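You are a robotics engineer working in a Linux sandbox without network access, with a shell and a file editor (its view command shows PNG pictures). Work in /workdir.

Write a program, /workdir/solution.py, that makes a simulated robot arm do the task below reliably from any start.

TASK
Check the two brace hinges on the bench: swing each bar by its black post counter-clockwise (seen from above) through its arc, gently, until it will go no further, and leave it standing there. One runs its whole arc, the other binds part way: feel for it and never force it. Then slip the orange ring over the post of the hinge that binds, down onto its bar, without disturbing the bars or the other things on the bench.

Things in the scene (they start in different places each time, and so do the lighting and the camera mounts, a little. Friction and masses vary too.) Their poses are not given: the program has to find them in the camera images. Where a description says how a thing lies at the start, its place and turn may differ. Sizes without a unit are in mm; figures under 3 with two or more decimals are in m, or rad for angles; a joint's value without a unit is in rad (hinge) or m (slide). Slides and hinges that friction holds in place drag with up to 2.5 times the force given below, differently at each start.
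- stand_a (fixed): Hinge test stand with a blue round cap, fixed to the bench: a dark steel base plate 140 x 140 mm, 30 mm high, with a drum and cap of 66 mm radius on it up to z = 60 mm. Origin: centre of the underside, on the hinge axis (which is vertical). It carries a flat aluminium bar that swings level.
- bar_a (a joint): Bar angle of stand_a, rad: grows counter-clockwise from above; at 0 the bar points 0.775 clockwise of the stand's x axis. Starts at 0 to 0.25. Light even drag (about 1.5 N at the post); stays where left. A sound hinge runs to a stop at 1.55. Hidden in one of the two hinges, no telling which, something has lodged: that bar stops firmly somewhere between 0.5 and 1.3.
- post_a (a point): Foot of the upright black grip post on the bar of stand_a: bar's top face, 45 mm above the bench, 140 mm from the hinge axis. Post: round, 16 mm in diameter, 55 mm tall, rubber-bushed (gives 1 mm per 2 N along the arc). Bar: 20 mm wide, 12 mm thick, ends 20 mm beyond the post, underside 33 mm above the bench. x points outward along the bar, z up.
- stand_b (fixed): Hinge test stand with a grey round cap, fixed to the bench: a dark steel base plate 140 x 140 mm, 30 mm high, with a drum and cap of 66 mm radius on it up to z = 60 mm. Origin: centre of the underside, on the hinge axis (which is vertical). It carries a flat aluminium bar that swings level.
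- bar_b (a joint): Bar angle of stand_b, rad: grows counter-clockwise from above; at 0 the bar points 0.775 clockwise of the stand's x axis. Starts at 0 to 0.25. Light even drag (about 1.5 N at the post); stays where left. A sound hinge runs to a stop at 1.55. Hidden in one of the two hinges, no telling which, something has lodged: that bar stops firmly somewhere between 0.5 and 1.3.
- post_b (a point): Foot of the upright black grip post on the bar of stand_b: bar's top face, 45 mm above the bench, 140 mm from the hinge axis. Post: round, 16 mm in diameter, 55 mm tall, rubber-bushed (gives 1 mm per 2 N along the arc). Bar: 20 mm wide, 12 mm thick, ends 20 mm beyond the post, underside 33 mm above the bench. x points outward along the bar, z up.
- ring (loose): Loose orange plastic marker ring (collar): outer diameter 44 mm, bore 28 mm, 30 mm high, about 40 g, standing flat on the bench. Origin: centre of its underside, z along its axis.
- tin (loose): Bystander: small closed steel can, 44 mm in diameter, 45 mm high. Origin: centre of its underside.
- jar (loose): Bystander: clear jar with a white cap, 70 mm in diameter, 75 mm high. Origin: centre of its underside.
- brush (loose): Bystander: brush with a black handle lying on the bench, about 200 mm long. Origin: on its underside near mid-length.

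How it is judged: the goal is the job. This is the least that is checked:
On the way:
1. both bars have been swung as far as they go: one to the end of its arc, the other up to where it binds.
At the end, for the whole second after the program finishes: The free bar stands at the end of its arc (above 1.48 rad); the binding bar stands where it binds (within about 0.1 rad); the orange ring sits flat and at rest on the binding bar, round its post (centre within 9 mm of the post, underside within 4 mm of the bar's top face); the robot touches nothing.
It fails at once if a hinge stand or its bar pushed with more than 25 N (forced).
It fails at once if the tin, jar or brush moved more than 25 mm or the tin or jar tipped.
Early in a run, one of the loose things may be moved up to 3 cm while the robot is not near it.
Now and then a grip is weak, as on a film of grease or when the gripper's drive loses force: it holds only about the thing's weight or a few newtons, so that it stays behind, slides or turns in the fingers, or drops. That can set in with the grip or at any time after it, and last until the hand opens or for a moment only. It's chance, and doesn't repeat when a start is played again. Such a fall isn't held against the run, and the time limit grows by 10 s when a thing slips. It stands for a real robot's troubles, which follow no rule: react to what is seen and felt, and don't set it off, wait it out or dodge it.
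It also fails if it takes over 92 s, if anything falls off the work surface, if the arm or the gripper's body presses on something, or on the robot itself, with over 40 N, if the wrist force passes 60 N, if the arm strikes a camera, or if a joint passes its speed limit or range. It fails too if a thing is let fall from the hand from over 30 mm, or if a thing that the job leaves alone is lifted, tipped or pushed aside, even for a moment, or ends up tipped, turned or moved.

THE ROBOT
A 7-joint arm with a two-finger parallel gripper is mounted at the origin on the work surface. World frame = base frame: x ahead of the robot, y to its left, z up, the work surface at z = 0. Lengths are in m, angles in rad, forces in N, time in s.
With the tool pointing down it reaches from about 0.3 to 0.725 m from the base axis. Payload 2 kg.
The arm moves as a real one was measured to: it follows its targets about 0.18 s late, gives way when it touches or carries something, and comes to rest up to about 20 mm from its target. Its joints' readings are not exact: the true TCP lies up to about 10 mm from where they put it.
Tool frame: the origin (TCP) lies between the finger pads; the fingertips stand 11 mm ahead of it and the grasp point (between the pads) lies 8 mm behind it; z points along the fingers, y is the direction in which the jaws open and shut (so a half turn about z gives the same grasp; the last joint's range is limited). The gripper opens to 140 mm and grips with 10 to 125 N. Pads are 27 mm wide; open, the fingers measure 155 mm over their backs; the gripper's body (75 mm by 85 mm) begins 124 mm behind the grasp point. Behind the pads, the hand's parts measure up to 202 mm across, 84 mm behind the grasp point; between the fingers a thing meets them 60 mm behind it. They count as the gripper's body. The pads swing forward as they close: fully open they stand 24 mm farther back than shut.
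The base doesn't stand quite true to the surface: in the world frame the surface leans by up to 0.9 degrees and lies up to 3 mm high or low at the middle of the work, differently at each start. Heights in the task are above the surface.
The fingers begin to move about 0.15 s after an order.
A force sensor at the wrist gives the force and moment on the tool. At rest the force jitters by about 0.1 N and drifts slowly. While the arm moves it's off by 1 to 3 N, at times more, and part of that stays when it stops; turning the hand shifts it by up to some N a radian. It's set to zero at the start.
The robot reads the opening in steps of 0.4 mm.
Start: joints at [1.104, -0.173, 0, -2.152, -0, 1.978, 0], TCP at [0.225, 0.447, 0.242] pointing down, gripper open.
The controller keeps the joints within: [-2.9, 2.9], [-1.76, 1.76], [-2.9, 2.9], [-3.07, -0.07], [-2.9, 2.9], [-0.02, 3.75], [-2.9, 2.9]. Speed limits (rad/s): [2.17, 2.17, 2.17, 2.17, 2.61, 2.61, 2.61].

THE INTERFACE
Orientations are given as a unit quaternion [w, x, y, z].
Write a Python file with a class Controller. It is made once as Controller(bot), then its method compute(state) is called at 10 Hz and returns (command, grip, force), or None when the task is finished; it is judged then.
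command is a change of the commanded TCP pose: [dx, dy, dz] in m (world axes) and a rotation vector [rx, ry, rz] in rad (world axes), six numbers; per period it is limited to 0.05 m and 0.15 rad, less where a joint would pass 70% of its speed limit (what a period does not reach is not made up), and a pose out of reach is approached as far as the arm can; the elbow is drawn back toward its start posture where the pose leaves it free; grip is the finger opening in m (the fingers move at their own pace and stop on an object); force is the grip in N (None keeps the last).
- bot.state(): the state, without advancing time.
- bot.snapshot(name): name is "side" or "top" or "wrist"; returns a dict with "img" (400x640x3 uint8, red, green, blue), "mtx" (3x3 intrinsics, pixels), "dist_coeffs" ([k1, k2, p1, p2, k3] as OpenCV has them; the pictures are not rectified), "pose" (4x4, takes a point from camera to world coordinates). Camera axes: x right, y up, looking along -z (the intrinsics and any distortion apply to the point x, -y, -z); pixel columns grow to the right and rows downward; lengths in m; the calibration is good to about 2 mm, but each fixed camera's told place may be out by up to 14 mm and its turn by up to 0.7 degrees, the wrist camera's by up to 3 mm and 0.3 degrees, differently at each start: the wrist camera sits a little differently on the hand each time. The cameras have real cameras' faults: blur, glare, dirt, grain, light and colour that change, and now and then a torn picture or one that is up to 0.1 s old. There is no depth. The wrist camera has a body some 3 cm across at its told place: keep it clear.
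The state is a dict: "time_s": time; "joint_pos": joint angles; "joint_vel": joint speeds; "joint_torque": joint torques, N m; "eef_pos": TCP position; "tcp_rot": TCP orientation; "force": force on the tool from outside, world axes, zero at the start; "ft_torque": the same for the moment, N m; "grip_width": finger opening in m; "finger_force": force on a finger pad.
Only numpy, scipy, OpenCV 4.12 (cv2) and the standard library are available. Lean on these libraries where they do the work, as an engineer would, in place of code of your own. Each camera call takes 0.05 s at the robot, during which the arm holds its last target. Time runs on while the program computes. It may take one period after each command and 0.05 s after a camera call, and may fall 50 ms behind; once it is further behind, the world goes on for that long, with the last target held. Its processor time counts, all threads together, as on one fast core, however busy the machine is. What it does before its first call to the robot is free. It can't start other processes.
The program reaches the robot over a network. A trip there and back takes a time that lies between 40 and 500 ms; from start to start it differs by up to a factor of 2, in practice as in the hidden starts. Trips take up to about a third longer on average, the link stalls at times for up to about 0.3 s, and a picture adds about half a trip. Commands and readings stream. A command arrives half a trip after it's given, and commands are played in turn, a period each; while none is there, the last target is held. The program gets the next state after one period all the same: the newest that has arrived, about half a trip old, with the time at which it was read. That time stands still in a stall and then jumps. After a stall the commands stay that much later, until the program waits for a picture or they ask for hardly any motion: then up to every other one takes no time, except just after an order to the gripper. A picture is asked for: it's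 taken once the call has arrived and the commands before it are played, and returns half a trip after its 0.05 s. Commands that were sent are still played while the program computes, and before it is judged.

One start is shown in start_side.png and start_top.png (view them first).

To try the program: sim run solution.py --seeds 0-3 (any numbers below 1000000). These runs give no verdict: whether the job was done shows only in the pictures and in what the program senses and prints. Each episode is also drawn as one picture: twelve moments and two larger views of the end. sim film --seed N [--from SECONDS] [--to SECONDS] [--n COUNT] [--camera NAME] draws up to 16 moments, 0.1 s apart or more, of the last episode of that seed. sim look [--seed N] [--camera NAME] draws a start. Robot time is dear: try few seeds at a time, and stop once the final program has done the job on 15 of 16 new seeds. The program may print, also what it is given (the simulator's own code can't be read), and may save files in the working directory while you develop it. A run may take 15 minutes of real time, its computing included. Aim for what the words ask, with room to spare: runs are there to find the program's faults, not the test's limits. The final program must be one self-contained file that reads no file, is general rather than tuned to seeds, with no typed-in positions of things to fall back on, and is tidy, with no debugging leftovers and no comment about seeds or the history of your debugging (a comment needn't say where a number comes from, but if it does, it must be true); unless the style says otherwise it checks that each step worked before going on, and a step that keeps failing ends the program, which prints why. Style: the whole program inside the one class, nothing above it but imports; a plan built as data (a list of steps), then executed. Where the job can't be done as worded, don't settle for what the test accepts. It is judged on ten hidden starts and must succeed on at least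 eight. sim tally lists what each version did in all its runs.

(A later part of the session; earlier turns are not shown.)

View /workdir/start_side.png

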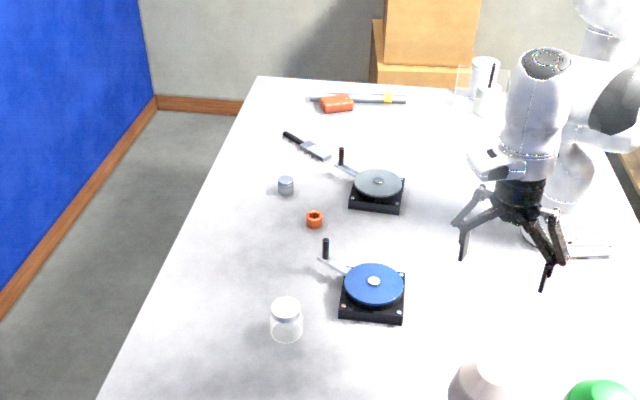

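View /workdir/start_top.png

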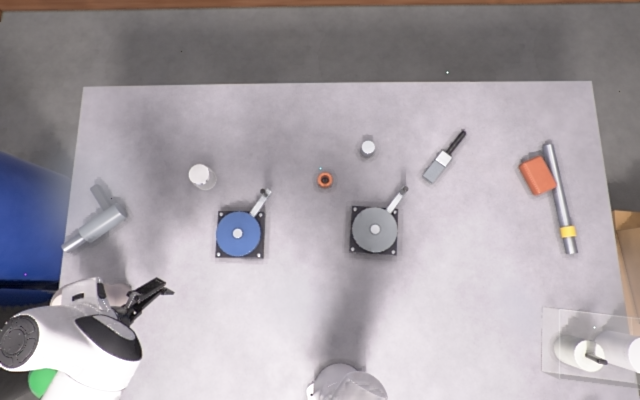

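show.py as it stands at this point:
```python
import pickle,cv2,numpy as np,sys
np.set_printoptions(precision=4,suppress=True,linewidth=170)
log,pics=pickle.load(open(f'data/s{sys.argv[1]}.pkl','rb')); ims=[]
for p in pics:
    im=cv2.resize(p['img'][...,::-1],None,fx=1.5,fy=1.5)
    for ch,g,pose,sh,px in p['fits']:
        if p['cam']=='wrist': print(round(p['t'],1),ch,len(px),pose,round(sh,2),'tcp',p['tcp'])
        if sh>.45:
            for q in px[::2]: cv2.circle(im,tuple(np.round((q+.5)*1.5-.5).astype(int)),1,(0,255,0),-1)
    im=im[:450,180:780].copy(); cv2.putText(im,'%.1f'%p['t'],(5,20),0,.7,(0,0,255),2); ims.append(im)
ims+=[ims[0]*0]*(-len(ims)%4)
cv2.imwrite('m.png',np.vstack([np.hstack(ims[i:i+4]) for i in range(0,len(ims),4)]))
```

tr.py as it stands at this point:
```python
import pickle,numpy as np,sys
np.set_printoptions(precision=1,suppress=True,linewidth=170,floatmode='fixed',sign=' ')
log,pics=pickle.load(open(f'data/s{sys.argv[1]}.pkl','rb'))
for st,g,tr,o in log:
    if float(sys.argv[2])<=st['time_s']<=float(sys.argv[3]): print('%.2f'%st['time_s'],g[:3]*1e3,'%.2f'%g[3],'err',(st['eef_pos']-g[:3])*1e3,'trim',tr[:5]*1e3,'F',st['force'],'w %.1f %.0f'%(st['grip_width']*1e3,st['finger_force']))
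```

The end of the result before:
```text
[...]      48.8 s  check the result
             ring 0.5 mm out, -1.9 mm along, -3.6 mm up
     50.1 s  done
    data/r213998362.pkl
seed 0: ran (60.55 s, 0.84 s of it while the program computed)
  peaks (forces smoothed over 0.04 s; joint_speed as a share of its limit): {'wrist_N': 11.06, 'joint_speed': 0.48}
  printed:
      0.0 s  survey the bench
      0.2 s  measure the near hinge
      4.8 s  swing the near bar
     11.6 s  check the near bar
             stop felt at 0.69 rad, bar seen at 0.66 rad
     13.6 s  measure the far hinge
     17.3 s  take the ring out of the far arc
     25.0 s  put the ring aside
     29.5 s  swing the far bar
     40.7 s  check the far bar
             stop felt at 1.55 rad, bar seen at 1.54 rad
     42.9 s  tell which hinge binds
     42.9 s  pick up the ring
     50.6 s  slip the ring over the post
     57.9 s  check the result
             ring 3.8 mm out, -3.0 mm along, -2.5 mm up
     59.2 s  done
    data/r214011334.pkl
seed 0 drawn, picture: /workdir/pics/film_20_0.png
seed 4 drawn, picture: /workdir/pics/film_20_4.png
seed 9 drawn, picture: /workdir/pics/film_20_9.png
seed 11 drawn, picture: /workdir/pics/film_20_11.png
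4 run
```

```bash
cd /workdir; python3 show.py 4 ; cp m.png m4.png; python3 show.py 0; python3 tr.py 0 50.5 58 | cut -c1-150;  python3 tr.py 0 31 41 | awk 'NR%2' | cut -c1-150
```

View /workdir/m.png

View /workdir/pics/film_20_0.png

```text
4.9 dark 172 [ 0.4515  0.1649 -0.0026 -0.1968] 0.82 tcp [0.5082 0.02   0.2183]
4.9 dark 172 [ 0.4466  0.1725  0.0007 -0.3229] 0.32 tcp [0.5082 0.02   0.2183]
4.9 dark 172 [ 0.4516  0.1648 -0.0024 -0.1955] 0.81 tcp [0.5082 0.02   0.2183]
4.9 dark 24 [ 0.5446  0.0607  0.0424 -0.    ] 1.0 tcp [0.5082 0.02   0.2183]
4.9 orange 46 [ 0.6806  0.1046 -0.0038  0.    ] 0.98 tcp [0.5082 0.02   0.2183]
17.6 dark 172 [ 0.4541  0.1681 -0.0015 -0.198 ] 0.68 tcp [0.6117 0.223  0.2141]
17.6 dark 172 [ 0.459   0.1711  0.0048 -0.2604] 0.44 tcp [0.6117 0.223  0.2141]
17.6 dark 172 [ 0.4597  0.1712  0.0061 -0.1351] 0.46 tcp [0.6117 0.223  0.2141]
17.6 dark 24 [0.5709 0.2458 0.0434 0.    ] 1.0 tcp [0.6117 0.223  0.2141]
22.1 dark 172 [ 0.411  -0.2493 -0.0012 -0.1532] 0.76 tcp [ 0.4872 -0.3767  0.215 ]
22.1 dark 172 [ 0.4077 -0.2445  0.0033 -0.2512] 0.33 tcp [ 0.4872 -0.3767  0.215 ]
22.1 dark 172 [ 0.4124 -0.2491 -0.0001 -0.1307] 0.71 tcp [ 0.4872 -0.3767  0.215 ]
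22.1 dark 24 [ 0.5212 -0.3365  0.0437  0.    ] 1.0 tcp [ 0.4872 -0.3767  0.215 ]
22.1 orange 58 [ 0.6627  0.0958 -0.0059  0.002 ] 0.78 tcp [ 0.4872 -0.3767  0.215 ]
33.1 dark 156 [ 0.4151 -0.2486 -0.0007 -0.1513] 0.81 tcp [ 0.5796 -0.2516  0.2154]
33.1 dark 156 [ 0.4155 -0.2479 -0.0017 -0.1796] 0.7 tcp [ 0.5796 -0.2516  0.2154]
33.1 dark 156 [ 0.4166 -0.2499  0.0039 -0.1312] 0.76 tcp [ 0.5796 -0.2516  0.2154]
33.1 dark 24 [ 0.5522 -0.2139  0.0442  0.    ] 1.0 tcp [ 0.5796 -0.2516  0.2154]
36.9 orange 40 [ 0.6754  0.1051 -0.0019 -0.0001] 1.0 tcp [0.715  0.1005 0.1401]
42.6 orange 44 [0.6819 0.1049 0.1174 0.0003] 0.84 tcp [0.6824 0.1056 0.1392]
44.5 orange 44 [ 0.5849 -0.248   0.1449  0.0002] 1.0 tcp [ 0.5871 -0.2459  0.1636]
44.5 dark 24 [ 0.5516 -0.2121  0.0442  0.    ] 1.0 tcp [ 0.5871 -0.2459  0.1636]
49.2 orange 44 [ 0.5526 -0.2111  0.0444  0.    ] 1.0 tcp [ 0.5544 -0.2103  0.0628]
52.2 dark 156 [ 0.4152 -0.2486  0.0013 -0.1526] 0.86 tcp [ 0.5868 -0.2393  0.2154]
52.2 dark 156 [ 0.4158 -0.2479 -0.0024 -0.1837] 0.72 tcp [ 0.5868 -0.2393  0.2154]
52.2 dark 156 [ 0.4169 -0.2464 -0.0004 -0.1021] 0.55 tcp [ 0.5868 -0.2393  0.2154]
52.2 orange 40 [ 0.5525 -0.2147  0.0411  0.    ] 0.95 tcp [ 0.5868 -0.2393  0.2154]
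4.8 dark 172 [ 0.4282  0.2209  0.0035 -0.2281] 0.58 tcp [0.4942 0.0739 0.2185]
4.8 dark 172 [ 0.4344  0.2101  0.0071 -0.3695] 0.27 tcp [0.4942 0.0739 0.2185]
4.8 dark 172 [ 0.4285  0.2207 -0.0004 -0.2056] 0.54 tcp [0.4942 0.0739 0.2185]
4.8 dark 24 [0.5295 0.1247 0.0485 0.    ] 1.0 tcp [0.4942 0.0739 0.2185]
13.6 dark 156 [ 0.4291  0.2226  0.0011 -0.2301] 0.7 tcp [0.5803 0.1361 0.2195]
13.6 dark 156 [ 0.4322  0.2142 -0.0013 -0.3428] 0.3 tcp [0.5803 0.1361 0.2195]
13.6 dark 156 [ 0.4284  0.2207  0.0053 -0.2001] 0.5 tcp [0.5803 0.1361 0.2195]
13.6 dark 24 [0.5607 0.1753 0.046  0.    ] 0.92 tcp [0.5803 0.1361 0.2195]
17.3 dark 172 [ 0.442  -0.1462 -0.0018  0.1226] 0.75 tcp [ 0.5646 -0.2498  0.2158]
17.3 dark 172 [ 0.4475 -0.1518 -0.002   0.0186] 0.36 tcp [ 0.5646 -0.2498  0.2158]
17.3 dark 172 [ 0.4417 -0.1469  0.0002  0.1349] 0.72 tcp [ 0.5646 -0.2498  0.2158]
17.3 dark 24 [ 0.5707 -0.2007  0.0432  0.    ] 1.0 tcp [ 0.5646 -0.2498  0.2158]
17.3 orange 44 [ 0.5946 -0.1    -0.0036 -0.0001] 1.0 tcp [ 0.5646 -0.2498  0.2158]
19.1 orange 40 [ 0.5967 -0.0971  0.0005 -0.0001] 1.0 tcp [ 0.6385 -0.1044  0.142 ]
25.0 orange 44 [ 0.6031 -0.0938  0.12   -0.0005] 0.82 tcp [ 0.6037 -0.0952  0.1397]
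42.9 dark 172 [ 0.4455 -0.1403 -0.001   0.1254] 0.67 tcp [ 0.5768 -0.0417  0.2139]
42.9 dark 172 [ 0.4509 -0.1357  0.0056  0.0352] 0.38 tcp [ 0.5768 -0.0417  0.2139]
42.9 dark 172 [ 0.4459 -0.14   -0.0008  0.1397] 0.72 tcp [ 0.5768 -0.0417  0.2139]
42.9 dark 24 [ 0.5319 -0.0298  0.0442 -0.    ] 1.0 tcp [ 0.5768 -0.0417  0.2139]
44.9 orange 40 [ 0.6653 -0.0203  0.0013 -0.0001] 1.0 tcp [ 0.7169 -0.0256  0.1419]
50.6 orange 44 [ 0.6716 -0.0162  0.1221 -0.0004] 0.86 tcp [ 0.6722 -0.017   0.1418]
52.3 orange 44 [ 0.5742  0.1389  0.1498 -0.0004] 0.91 tcp [0.5757 0.1371 0.167 ]
52.3 dark 24 [0.5593 0.1763 0.046  0.    ] 0.96 tcp [0.5757 0.1371 0.167 ]
56.5 orange 44 [0.5596 0.1761 0.0486 0.0002] 0.86 tcp [0.5618 0.1747 0.0652]
59.2 dark 156 [ 0.429   0.2226  0.0009 -0.2297] 0.67 tcp [0.5787 0.1353 0.2171]
59.2 dark 156 [ 0.4325  0.2141  0.0004 -0.3402] 0.3 tcp [0.5787 0.1353 0.2171]
59.2 dark 156 [ 0.4211  0.2167 -0.0009 -0.1144] 0.31 tcp [0.5787 0.1353 0.2171]
59.2 orange 40 [ 0.5633  0.1712  0.0434 -0.    ] 0.92 tcp [0.5787 0.1353 0.2171]
50.69 [657.3  -6.9 148.4] -0.54 err [ 14.9 -10.2  -6.6] trim [ 0.6  0.8  0.0] F [ 3.6 -5.1 -0.8] w 42.3 30
50.73 [ 648.5    7.8  150.8] -0.52 err [ 23.7 -24.8  -8.9] trim [ 0.4  0.6  0.0] F [ 3.2 -5.3 -0.5] w 42.3 30
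50.90 [ 637.6   25.9  153.6] -0.49 err [ 34.5 -40.0 -11.9] trim [ 0.3  0.4  0.0] F [ 2.4 -6.0 -0.8] w 42.3 30
50.99 [ 625.5   46.1  156.9] -0.46 err [ 46.4 -55.2 -15.3] trim [ 0.2  0.3  0.0] F [ 4.1 -4.8 -0.8] w 42.3 30
51.10 [ 612.9   66.9  160.2] -0.44 err [ 56.2 -67.7 -18.9] trim [ 0.1  0.2  0.0] F [ 3.5 -6.3 -1.6] w 42.3 30
51.18 [ 600.8   87.1  163.4] -0.41 err [ 62.8 -77.6 -21.6] trim [ 0.1  0.1  0.0] F [ 4.8 -6.6 -0.3] w 42.3 30
51.29 [ 589.9  105.2  166.3] -0.38 err [ 63.0 -76.1 -21.9] trim [ 0.1  0.1  0.0] F [ 4.4 -5.5  1.8] w 42.3 30
51.39 [ 581.1  119.9  168.6] -0.36 err [ 59.3 -68.2 -20.0] trim [ 0.0  0.1  0.0] F [ 4.3 -5.7 -0.2] w 42.3 30
51.49 [ 575.2  129.7  170.2] -0.35 err [ 51.3 -54.4 -16.5] trim [ 0.0  0.0  0.0] F [ 4.3 -3.1 -1.3] w 42.3 30
51.59 [ 573.1  133.3  170.8] -0.35 err [ 39.3 -36.1 -12.3] trim [ 0.0  0.0  0.0] F [ 4.9 -3.2 -0.8] w 42.3 30
51.70 [ 573.1  133.3  170.8] -0.35 err [ 25.3 -16.6  -8.1] trim [ 0.0  0.0  0.0] F [ 2.4 -4.6  0.6] w 42.3 30
51.79 [ 573.1  133.3  170.8] -0.35 err [15.6 -4.4 -5.4] trim [ 0.0  0.0  0.0] F [ 3.0 -4.3 -0.7] w 42.3 30
51.90 [ 573.1  133.3  170.8] -0.35 err [ 7.8  3.7 -3.5] trim [ 0.0  0.0  0.0] F [ 2.4 -3.3 -0.8] w 42.3 30
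51.99 [ 573.1  133.3  170.8] -0.35 err [ 4.4  5.6 -2.8] trim [ 0.0  0.0  0.0] F [ 3.3 -4.3 -0.1] w 42.3 30
52.09 [ 572.2  136.3  169.5] -0.35 err [ 4.1  1.9 -1.7] trim [ 0.0  0.0  0.0] F [ 3.0 -4.3 -0.9] w 42.3 30
52.38 [ 569.9  144.0  166.2] -0.35 err [ 5.8 -7.2  0.7] trim [ 0.0  0.0  0.0] F [ 3.8 -4.7 -0.9] w 42.3 30
52.47 [ 567.0  153.9  162.0] -0.35 err [  8.7 -17.2   4.9] trim [ 0.0  0.0  0.0] F [ 3.8 -4.8 -0.6] w 42.3 30
52.58 [ 564.0  163.8  157.8] -0.35 err [ 11.0 -26.3   8.5] trim [ 0.0  0.0  0.0] F [ 3.5 -5.4 -0.5] w 42.3 30
52.68 [ 561.8  171.5  154.5] -0.35 err [ 11.7 -29.6  10.0] trim [ 0.0  0.0  0.0] F [ 4.2 -5.4 -1.0] w 42.3 30
52.77 [ 560.9  174.5  153.2] -0.35 err [ 10.1 -25.4   8.7] trim [ 0.0  0.0  0.0] F [ 4.6 -4.0 -1.4] w 42.3 30
52.88 [ 560.9  174.5  150.2] -0.35 err [  6.2 -15.2   8.2] trim [ 0.0  0.0  0.0] F [ 4.1 -3.5 -0.1] w 42.3 30
52.98 [ 560.9  174.5  147.2] -0.35 err [ 1.9 -4.8  7.8] trim [ 0.0  0.0  0.0] F [ 2.9 -4.7 -0.1] w 42.3 30
53.08 [ 560.9  174.5  144.2] -0.35 err [-0.6  0.8  8.9] trim [ 0.0  0.0  0.0] F [ 2.5 -3.7 -0.2] w 42.3 30
53.18 [ 560.9  174.5  141.2] -0.35 err [-1.7  2.9 10.0] trim [ 0.0  0.0  0.0] F [ 3.4 -3.5 -0.2] w 42.3 30
53.28 [ 560.9  174.5  138.2] -0.35 err [-1.9  2.6 10.9] trim [ 0.4 -0.5  0.0] F [ 3.5 -5.2 -0.3] w 42.3 30
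53.38 [ 560.9  174.5  135.2] -0.35 err [-1.9  2.2 11.4] trim [ 0.8 -0.9  0.0] F [ 3.2 -4.0 -0.9] w 42.3 30
53.48 [ 560.9  174.5  132.2] -0.35 err [-1.9  1.8 11.1] trim [ 1.2 -1.3  0.0] F [ 2.9 -4.8  0.1] w 42.3 30
53.58 [ 560.9  174.5  129.2] -0.35 err [-1.6  1.1 10.9] trim [ 1.5 -1.5  0.0] F [ 3.1 -4.3 -1.2] w 42.3 30
53.67 [ 560.9  174.5  126.2] -0.35 err [-1.2  0.5 11.0] trim [ 1.7 -1.6  0.0] F [ 3.8 -4.0 -0.2] w 42.3 30
53.77 [ 560.9  174.5  123.2] -0.35 err [-0.8 -0.2 10.9] trim [ 1.9 -1.6  0.0] F [ 3.2 -4.3 -0.7] w 42.3 30
53.87 [ 560.9  174.5  120.2] -0.35 err [-0.4 -0.6 11.1] trim [ 2.0 -1.4  0.0] F [ 3.3 -4.9 -0.8] w 42.3 30
53.98 [ 560.9  174.5  117.2] -0.35 err [-0.1 -0.7 10.9] trim [ 2.0 -1.3  0.0] F [ 3.6 -4.9 -0.8] w 42.3 30
54.08 [ 560.9  174.5  114.2] -0.35 err [ 0.1 -0.7 10.9] trim [ 2.0 -1.2  0.0] F [ 3.7 -4.6 -0.3] w 42.3 30
54.18 [ 560.9  174.5  111.2] -0.35 err [ 0.3 -0.5 10.6] trim [ 1.9 -1.1  0.0] F [ 3.1 -4.7 -0.1] w 42.3 30
54.27 [ 560.9  174.5  108.2] -0.35 err [ 0.3 -0.4 10.9] trim [ 1.8 -1.0  0.0] F [ 3.9 -4.5 -0.1] w 42.3 30
54.38 [ 560.9  174.5  105.2] -0.35 err [ 0.4 -0.3 10.9] trim [ 1.8 -0.9  0.0] F [ 3.8 -4.0 -1.1] w 42.3 30
54.48 [ 560.9  174.5  102.2] -0.35 err [ 0.3 -0.2 10.6] trim [ 1.7 -0.9  0.0] F [ 3.6 -4.6 -0.8] w 42.3 30
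54.58 [ 560.9  174.5   99.2] -0.35 err [ 0.3 -0.1 10.9] trim [ 1.6 -0.9  0.0] F [ 3.5 -4.7  0.0] w 42.3 30
54.68 [ 560.9  174.5   96.2] -0.35 err [ 0.2 -0.1 10.6] trim [ 1.6 -0.8  0.0] F [ 3.5 -4.3 -0.5] w 42.3 30
54.77 [ 560.9  174.5   93.2] -0.35 err [ 0.2 -0.1 10.9] trim [ 1.6 -0.8  0.0] F [ 3.5 -4.5 -0.3] w 42.3 30
54.88 [ 560.9  174.5   90.2] -0.35 err [ 0.2 -0.1 10.9] trim [ 1.5 -0.8  0.0] F [ 3.5 -4.6 -0.8] w 42.3 30
54.98 [ 560.9  174.5   87.2] -0.35 err [ 0.1 -0.2 10.9] trim [ 1.5 -0.7  0.0] F [ 3.1 -4.3 -0.3] w 42.3 30
55.08 [ 560.9  174.5   84.2] -0.35 err [ 0.1 -0.2 10.9] trim [ 1.5 -0.7  0.0] F [ 2.8 -4.7 -0.6] w 42.3 30
55.17 [ 560.9  174.5   81.2] -0.35 err [ 0.0 -0.2 10.9] trim [ 1.5 -0.7  0.0] F [ 3.4 -4.6 -0.7] w 42.3 30
55.28 [ 560.9  174.5   78.2] -0.35 err [ 0.0 -0.2 10.6] trim [ 1.5 -0.6  0.0] F [ 3.6 -4.7 -0.4] w 42.3 30
55.38 [ 560.9  174.5   75.2] -0.35 err [ 0.0 -0.2 10.9] trim [ 1.5 -0.6  0.0] F [ 3.6 -4.5 -0.2] w 42.3 30
55.48 [ 560.9  174.5   72.2] -0.35 err [ 0.0 -0.2 10.9] trim [ 1.5 -0.5  0.0] F [ 3.6 -4.3 -0.0] w 42.3 30
55.58 [ 560.9  174.5   69.2] -0.35 err [ 0.0 -0.2 10.9] trim [ 1.5 -0.5  0.0] F [ 3.8 -4.8 -0.8] w 42.3 30
55.68 [ 560.9  174.5   66.2] -0.35 err [ 0.0 -0.2 10.7] trim [ 1.5 -0.5  0.0] F [ 3.4 -4.9 -0.5] w 42.3 30
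55.77 [ 560.9  174.5   63.2] -0.35 err [ 0.0 -0.2 10.9] trim [ 1.5 -0.4  0.0] F [ 3.3 -4.0 -0.6] w 42.3 30
55.88 [ 560.9  174.5   60.2] -0.35 err [ 0.0 -0.2 10.9] trim [ 1.5 -0.4  0.0] F [ 3.2 -4.2 -0.8] w 42.3 30
55.98 [ 560.9  174.5   57.2] -0.35 err [ 0.0 -0.2 10.9] trim [ 1.4 -0.4  0.0] F [ 2.9 -4.3 -0.7] w 42.3 30
56.08 [ 560.9  174.5   65.0] -0.35 err [ 0.1 -0.1  0.0] trim [ 1.4 -0.4  0.0] F [ 0.9 -5.4 12.6] w 42.3 31
56.17 [ 560.9  174.5   65.0] -0.35 err [ 0.7  0.1  0.2] trim [ 1.4 -0.4  0.0] F [ 2.5 -4.8  3.7] w 42.3 30
56.27 [ 560.9  174.5   65.0] -0.35 err [ 0.9  0.2  0.2] trim [ 1.4 -0.4  0.0] F [ 2.7 -4.8  3.2] w 42.3 30
56.38 [ 560.9  174.5   65.0] -0.35 err [ 0.9  0.2  0.2] trim [ 1.4 -0.4  0.0] F [ 2.6 -4.9  3.6] w 42.3 30
56.62 [ 560.9  174.5   65.0] -0.35 err [ 0.9  0.2  0.2] trim [ 1.4 -0.4  0.0] F [ 2.9 -4.6  3.4] w 42.3 30
56.72 [ 560.9  174.5   65.0] -0.35 err [ 0.9  0.2  0.2] trim [ 1.4 -0.4  0.0] F [ 2.7 -4.4  3.2] w 42.3 30
56.83 [ 560.9  174.5   65.0] -0.35 err [ 0.9  0.0  0.0] trim [ 1.4 -0.4  0.0] F [ 3.5 -4.9  0.4] w 66.6 0
56.92 [ 560.9  174.5   65.0] -0.35 err [ 0.9 -0.2  0.0] trim [ 1.4 -0.4  0.0] F [ 3.7 -4.6 -0.0] w 80.0 0
57.02 [ 560.9  174.5   65.0] -0.35 err [ 1.0 -0.3  0.0] trim [ 1.4 -0.4  0.0] F [ 3.3 -4.4 -0.0] w 80.0 0
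57.12 [ 560.9  174.5   68.5] -0.35 err [ 1.0 -0.3 -3.5] trim [ 1.4 -0.4  0.0] F [ 3.2 -4.3 -0.6] w 80.0 0
57.22 [ 560.9  174.5   77.7] -0.35 err [  1.0  -0.4 -12.6] trim [ 1.4 -0.4  0.0] F [ 3.2 -4.6 -0.1] w 80.0 0
57.33 [ 560.9  174.5   90.7] -0.35 err [  1.0  -0.4 -25.6] trim [ 1.4 -0.4  0.0] F [ 3.4 -4.7 -0.1] w 80.0 0
57.42 [ 560.9  174.5  105.6] -0.35 err [  1.0  -0.4 -40.4] trim [ 1.4 -0.4  0.0] F [ 3.4 -4.6 -0.5] w 80.0 0
57.52 [ 560.9  174.5  120.4] -0.35 err [  2.4   0.0 -52.8] trim [ 1.4 -0.4  0.0] F [ 4.1 -4.8 -0.7] w 80.0 0
57.58 [ 560.9  174.5  133.4] -0.35 err [  4.4   0.6 -62.0] trim [ 1.4 -0.4  0.0] F [ 3.8 -4.4 -0.4] w 80.0 0
57.73 [ 560.9  174.5  142.6] -0.35 err [  7.0   1.3 -54.3] trim [ 1.4 -0.4  0.0] F [ 3.0 -4.7 -1.4] w 80.0 0
57.82 [ 560.9  174.5  146.1] -0.35 err [  7.8   1.4 -43.1] trim [ 1.4 -0.4  0.0] F [ 3.8 -4.8  1.0] w 80.0 0
57.92 [ 561.4  172.8  149.3] -0.35 err [  7.7   3.1 -30.4] trim [ 1.0 -0.3  0.0] F [ 3.2 -4.5  0.5] w 80.0 0
31.06 [ 555.7 -229.3  123.2] -0.52 err [ 3.5 -5.1 16.3] trim [ 0.0 -0.0  0.0] F [ 2.5 -6.5 -0.0] w 0.0 0
31.27 [ 555.7 -229.3  113.2] -0.52 err [ 1.4 -6.5 21.9] trim [-0.6  2.8  0.0] F [ 3.6 -4.7 -0.7] w 0.0 0
31.46 [ 555.7 -229.3  108.2] -0.52 err [-0.5 -3.9 19.2] trim [-0.6  4.6  0.0] F [ 2.8 -4.9  0.6] w 0.0 0
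31.67 [ 555.7 -229.3   98.2] -0.52 err [-2.1 -1.2 20.3] trim [ 0.1  5.3  0.0] F [ 3.7 -5.1 -0.0] w 0.0 0
31.82 [ 555.7 -229.3   88.2] -0.52 err [-2.6  1.1 25.2] trim [ 1.1  5.1  0.0] F [ 4.0 -5.0  0.3] w 0.0 0
32.06 [ 555.7 -229.3   83.2] -0.52 err [-2.0  3.1 21.3] trim [ 2.0  4.3  0.0] F [ 3.1 -4.5  0.7] w 0.0 0
32.26 [ 555.7 -229.3   83.2] -0.52 err [-1.3  3.6 10.9] trim [ 2.6  2.8  0.0] F [ 3.7 -4.9 -0.6] w 0.0 0
32.46 [ 557.8 -226.3   83.2] -0.49 err [-2.8  0.1  1.5] trim [ 2.8  2.2  0.0] F [ 3.1 -4.9  0.2] w 0.0 0
32.66 [ 561.8 -220.3   83.2] -0.44 err [-7.1 -6.8 -0.8] trim [ 2.8  2.2  0.0] F [ 3.6 -5.4 -0.0] w 0.0 0
32.87 [ 565.4 -214.0   83.2] -0.39 err [-10.2 -12.4  -0.8] trim [ 2.8  2.2  0.0] F [ 3.6 -6.0 -0.2] w 0.0 0
33.06 [ 568.8 -207.6   83.2] -0.34 err [-10.7 -12.1  -0.9] trim [ 2.8  2.1  0.0] F [ 3.2 -5.0  0.0] w 0.0 0
33.25 [ 571.8 -201.0   83.2] -0.29 err [-10.6 -11.0  -0.9] trim [ 3.1  2.0  0.1] F [ 4.6 -4.6 -0.1] w 0.0 0
33.47 [ 574.4 -194.2   83.2] -0.24 err [-11.8 -15.4  -0.6] trim [ 3.4  1.9  0.1] F [ 2.2 -7.8  0.3] w -0.0 1
33.67 [ 576.7 -187.4   83.2] -0.19 err [-12.1 -19.1  -0.2] trim [ 3.7  1.8  0.1] F [ 2.8 -8.3  0.7] w -0.0 1
33.85 [ 578.6 -180.5   83.2] -0.14 err [-10.8 -20.0  -0.2] trim [ 3.8  1.8  0.2] F [ 3.4 -8.6  0.4] w -0.0 1
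34.07 [ 580.2 -173.4   83.2] -0.08 err [ -9.2 -20.2  -0.1] trim [ 3.9  1.7  0.2] F [ 2.6 -7.6 -0.4] w -0.0 1
34.26 [ 581.1 -168.2   83.2] -0.05 err [ -7.8 -19.5  -0.1] trim [ 4.0  1.7  0.2] F [ 2.3 -8.1 -0.1] w -0.0 1
34.39 [ 581.9 -162.0   83.2] -0.00 err [ -7.2 -21.7  -0.0] trim [ 4.0  1.7  0.2] F [ 2.2 -7.7 -0.4] w -0.0 1
34.67 [ 582.6 -154.8   83.2] 0.05 err [ -5.2 -20.8   0.0] trim [ 4.0  1.7  0.2] F [ 3.0 -6.5  0.6] w -0.0 1
34.85 [ 582.8 -147.6   83.2] 0.10 err [ -4.0 -23.1   0.1] trim [ 4.0  1.7  0.2] F [ 2.3 -5.5  0.0] w -0.0 1
35.06 [ 582.7 -140.3   83.2] 0.15 err [ -2.1 -24.2   0.1] trim [ 4.0  1.7  0.2] F [ 1.4 -6.7  0.3] w -0.0 1
35.27 [ 582.2 -133.1   83.2] 0.20 err [  0.3 -24.7   0.2] trim [ 3.7  1.7  0.3] F [ 0.4 -6.8  1.8] w -0.0 2
35.47 [ 581.4 -125.9   83.2] 0.25 err [  2.9 -25.2   0.2] trim [ 3.0  1.7  0.8] F [-0.5 -6.9  2.2] w -0.0 2
35.66 [ 580.1 -118.8   83.2] 0.31 err [  5.3 -26.3  -0.1] trim [ 1.8  1.5  2.1] F [-0.7 -5.8  4.4] w -0.0 3
35.86 [ 578.5 -111.7   83.2] 0.36 err [  7.0 -27.5   0.1] trim [ 0.5  1.3  3.3] F [-0.3 -5.4  3.2] w -0.0 2
36.06 [ 576.6 -104.7   83.2] 0.41 err [  8.6 -27.0   0.3] trim [ 0.0  1.2  3.8] F [ 1.7 -5.3  2.8] w -0.0 2
36.26 [574.3 -97.9  83.2] 0.46 err [ 10.2 -26.0   0.6] trim [-0.0  1.2  3.8] F [ 2.1 -5.3 -0.1] w -0.0 2
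36.46 [571.6 -91.1  83.2] 0.51 err [ 12.0 -25.4   0.7] trim [-0.2  1.2  3.8] F [ 3.2 -5.7  0.3] w -0.0 1
36.67 [568.6 -84.5  83.2] 0.56 err [ 13.8 -24.7   0.8] trim [-0.4  1.1  3.7] F [ 3.6 -5.0 -0.1] w -0.0 1
36.86 [565.3 -78.1  83.2] 0.61 err [ 15.7 -24.4   0.9] trim [-0.7  1.0  3.7] F [ 3.1 -5.1  0.6] w -0.0 1
37.06 [561.6 -71.9  83.2] 0.67 err [ 17.5 -23.8   1.0] trim [-1.1  0.8  3.6] F [ 4.4 -4.7  0.1] w -0.0 1
37.26 [557.6 -65.8  83.2] 0.72 err [ 19.3 -23.2   1.0] trim [-1.6  0.5  3.5] F [ 4.2 -4.1  1.0] w -0.0 1
37.46 [553.3 -60.0  83.2] 0.77 err [ 21.1 -22.4   1.1] trim [-2.1  0.2  3.4] F [ 4.6 -4.0 -0.2] w -0.0 1
37.67 [548.8 -54.4  83.2] 0.82 err [ 22.7 -21.4   1.3] trim [-2.7 -0.2  3.2] F [ 5.0 -3.4  0.5] w -0.0 1
37.86 [543.9 -49.0  83.2] 0.87 err [ 24.4 -21.0   1.7] trim [-3.2 -0.6  3.1] F [ 4.7 -2.6  0.5] w -0.0 2
38.07 [538.8 -43.9  83.2] 0.92 err [ 25.9 -19.8   1.8] trim [-2.8 -0.2  3.0] F [ 5.5 -1.2  0.4] w -0.0 2
38.26 [533.4 -39.0  83.2] 0.97 err [ 27.7 -19.1   2.0] trim [-2.5  0.0  2.8] F [ 5.3 -0.9  0.2] w -0.0 2
38.47 [527.7 -34.5  83.2] 1.03 err [ 29.0 -17.5   2.1] trim [-2.0  0.5  2.6] F [ 5.6 -1.0  0.4] w -0.0 2
38.66 [521.9 -30.2  83.2] 1.08 err [ 30.4 -15.9   2.1] trim [-1.3  1.3  2.4] F [ 5.4 -0.3 -0.0] w -0.0 2
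38.81 [518.9 -28.2  83.2] 1.10 err [ 29.7 -13.5   2.2] trim [-0.4  2.3  2.1] F [ 5.6  0.0  0.0] w -0.0 2
39.07 [512.7 -24.4  83.2] 1.15 err [ 28.9 -10.0   2.2] trim [ 0.4  3.5  2.0] F [ 4.9  0.7  0.6] w -0.0 2
39.26 [506.9 -21.2  83.2] 1.20 err [ 33.4 -11.5   2.3] trim [ 0.7  3.9  1.2] F [ 6.7 -1.7 -0.9] w -0.0 3
39.46 [506.9 -21.2  83.2] 1.20 err [ 32.7 -10.3   2.3] trim [ 0.4  3.5  0.7] F [ 7.2 -3.4 -0.4] w -0.0 5
39.66 [506.9 -21.2  83.2] 1.20 err [31.9 -9.1  2.5] trim [ 0.2  3.1  0.0] F [ 9.2 -4.7 -1.4] w -0.0 6
39.86 [514.6 -27.2  83.2] 1.13 err [24.2 -2.9  2.6] trim [ 0.2  3.1  0.0] F [ 9.6 -4.6 -1.4] w -0.0 6
40.07 [530.7 -39.5  83.2] 0.99 err [ 8.3  9.2  2.6] trim [ 0.2  3.1  0.0] F [ 9.3 -4.1 -1.3] w -0.0 6
40.26 [543.9 -49.7  83.2] 0.87 err [-4.3 18.5  2.7] trim [ 0.2  3.1  0.0] F [ 9.2 -0.9 -1.6] w -0.0 5
40.47 [546.1 -51.3  83.2] 0.85 err [-3.8 16.3  3.1] trim [ 0.2  3.1  0.0] F [ 4.0  1.7  1.1] w -0.0 1
40.66 [546.1 -51.3  86.6] 0.85 err [-5.1  6.6 -2.4] trim [ 0.2  3.1  0.0] F [ 1.2 -1.4  0.0] w -0.0 0
40.87 [546.1 -51.3 107.5] 0.85 err [ -0.8  -0.9 -26.2] trim [ 0.2  3.1  0.0] F [ 0.9 -0.0 -0.0] w -0.0 0
```

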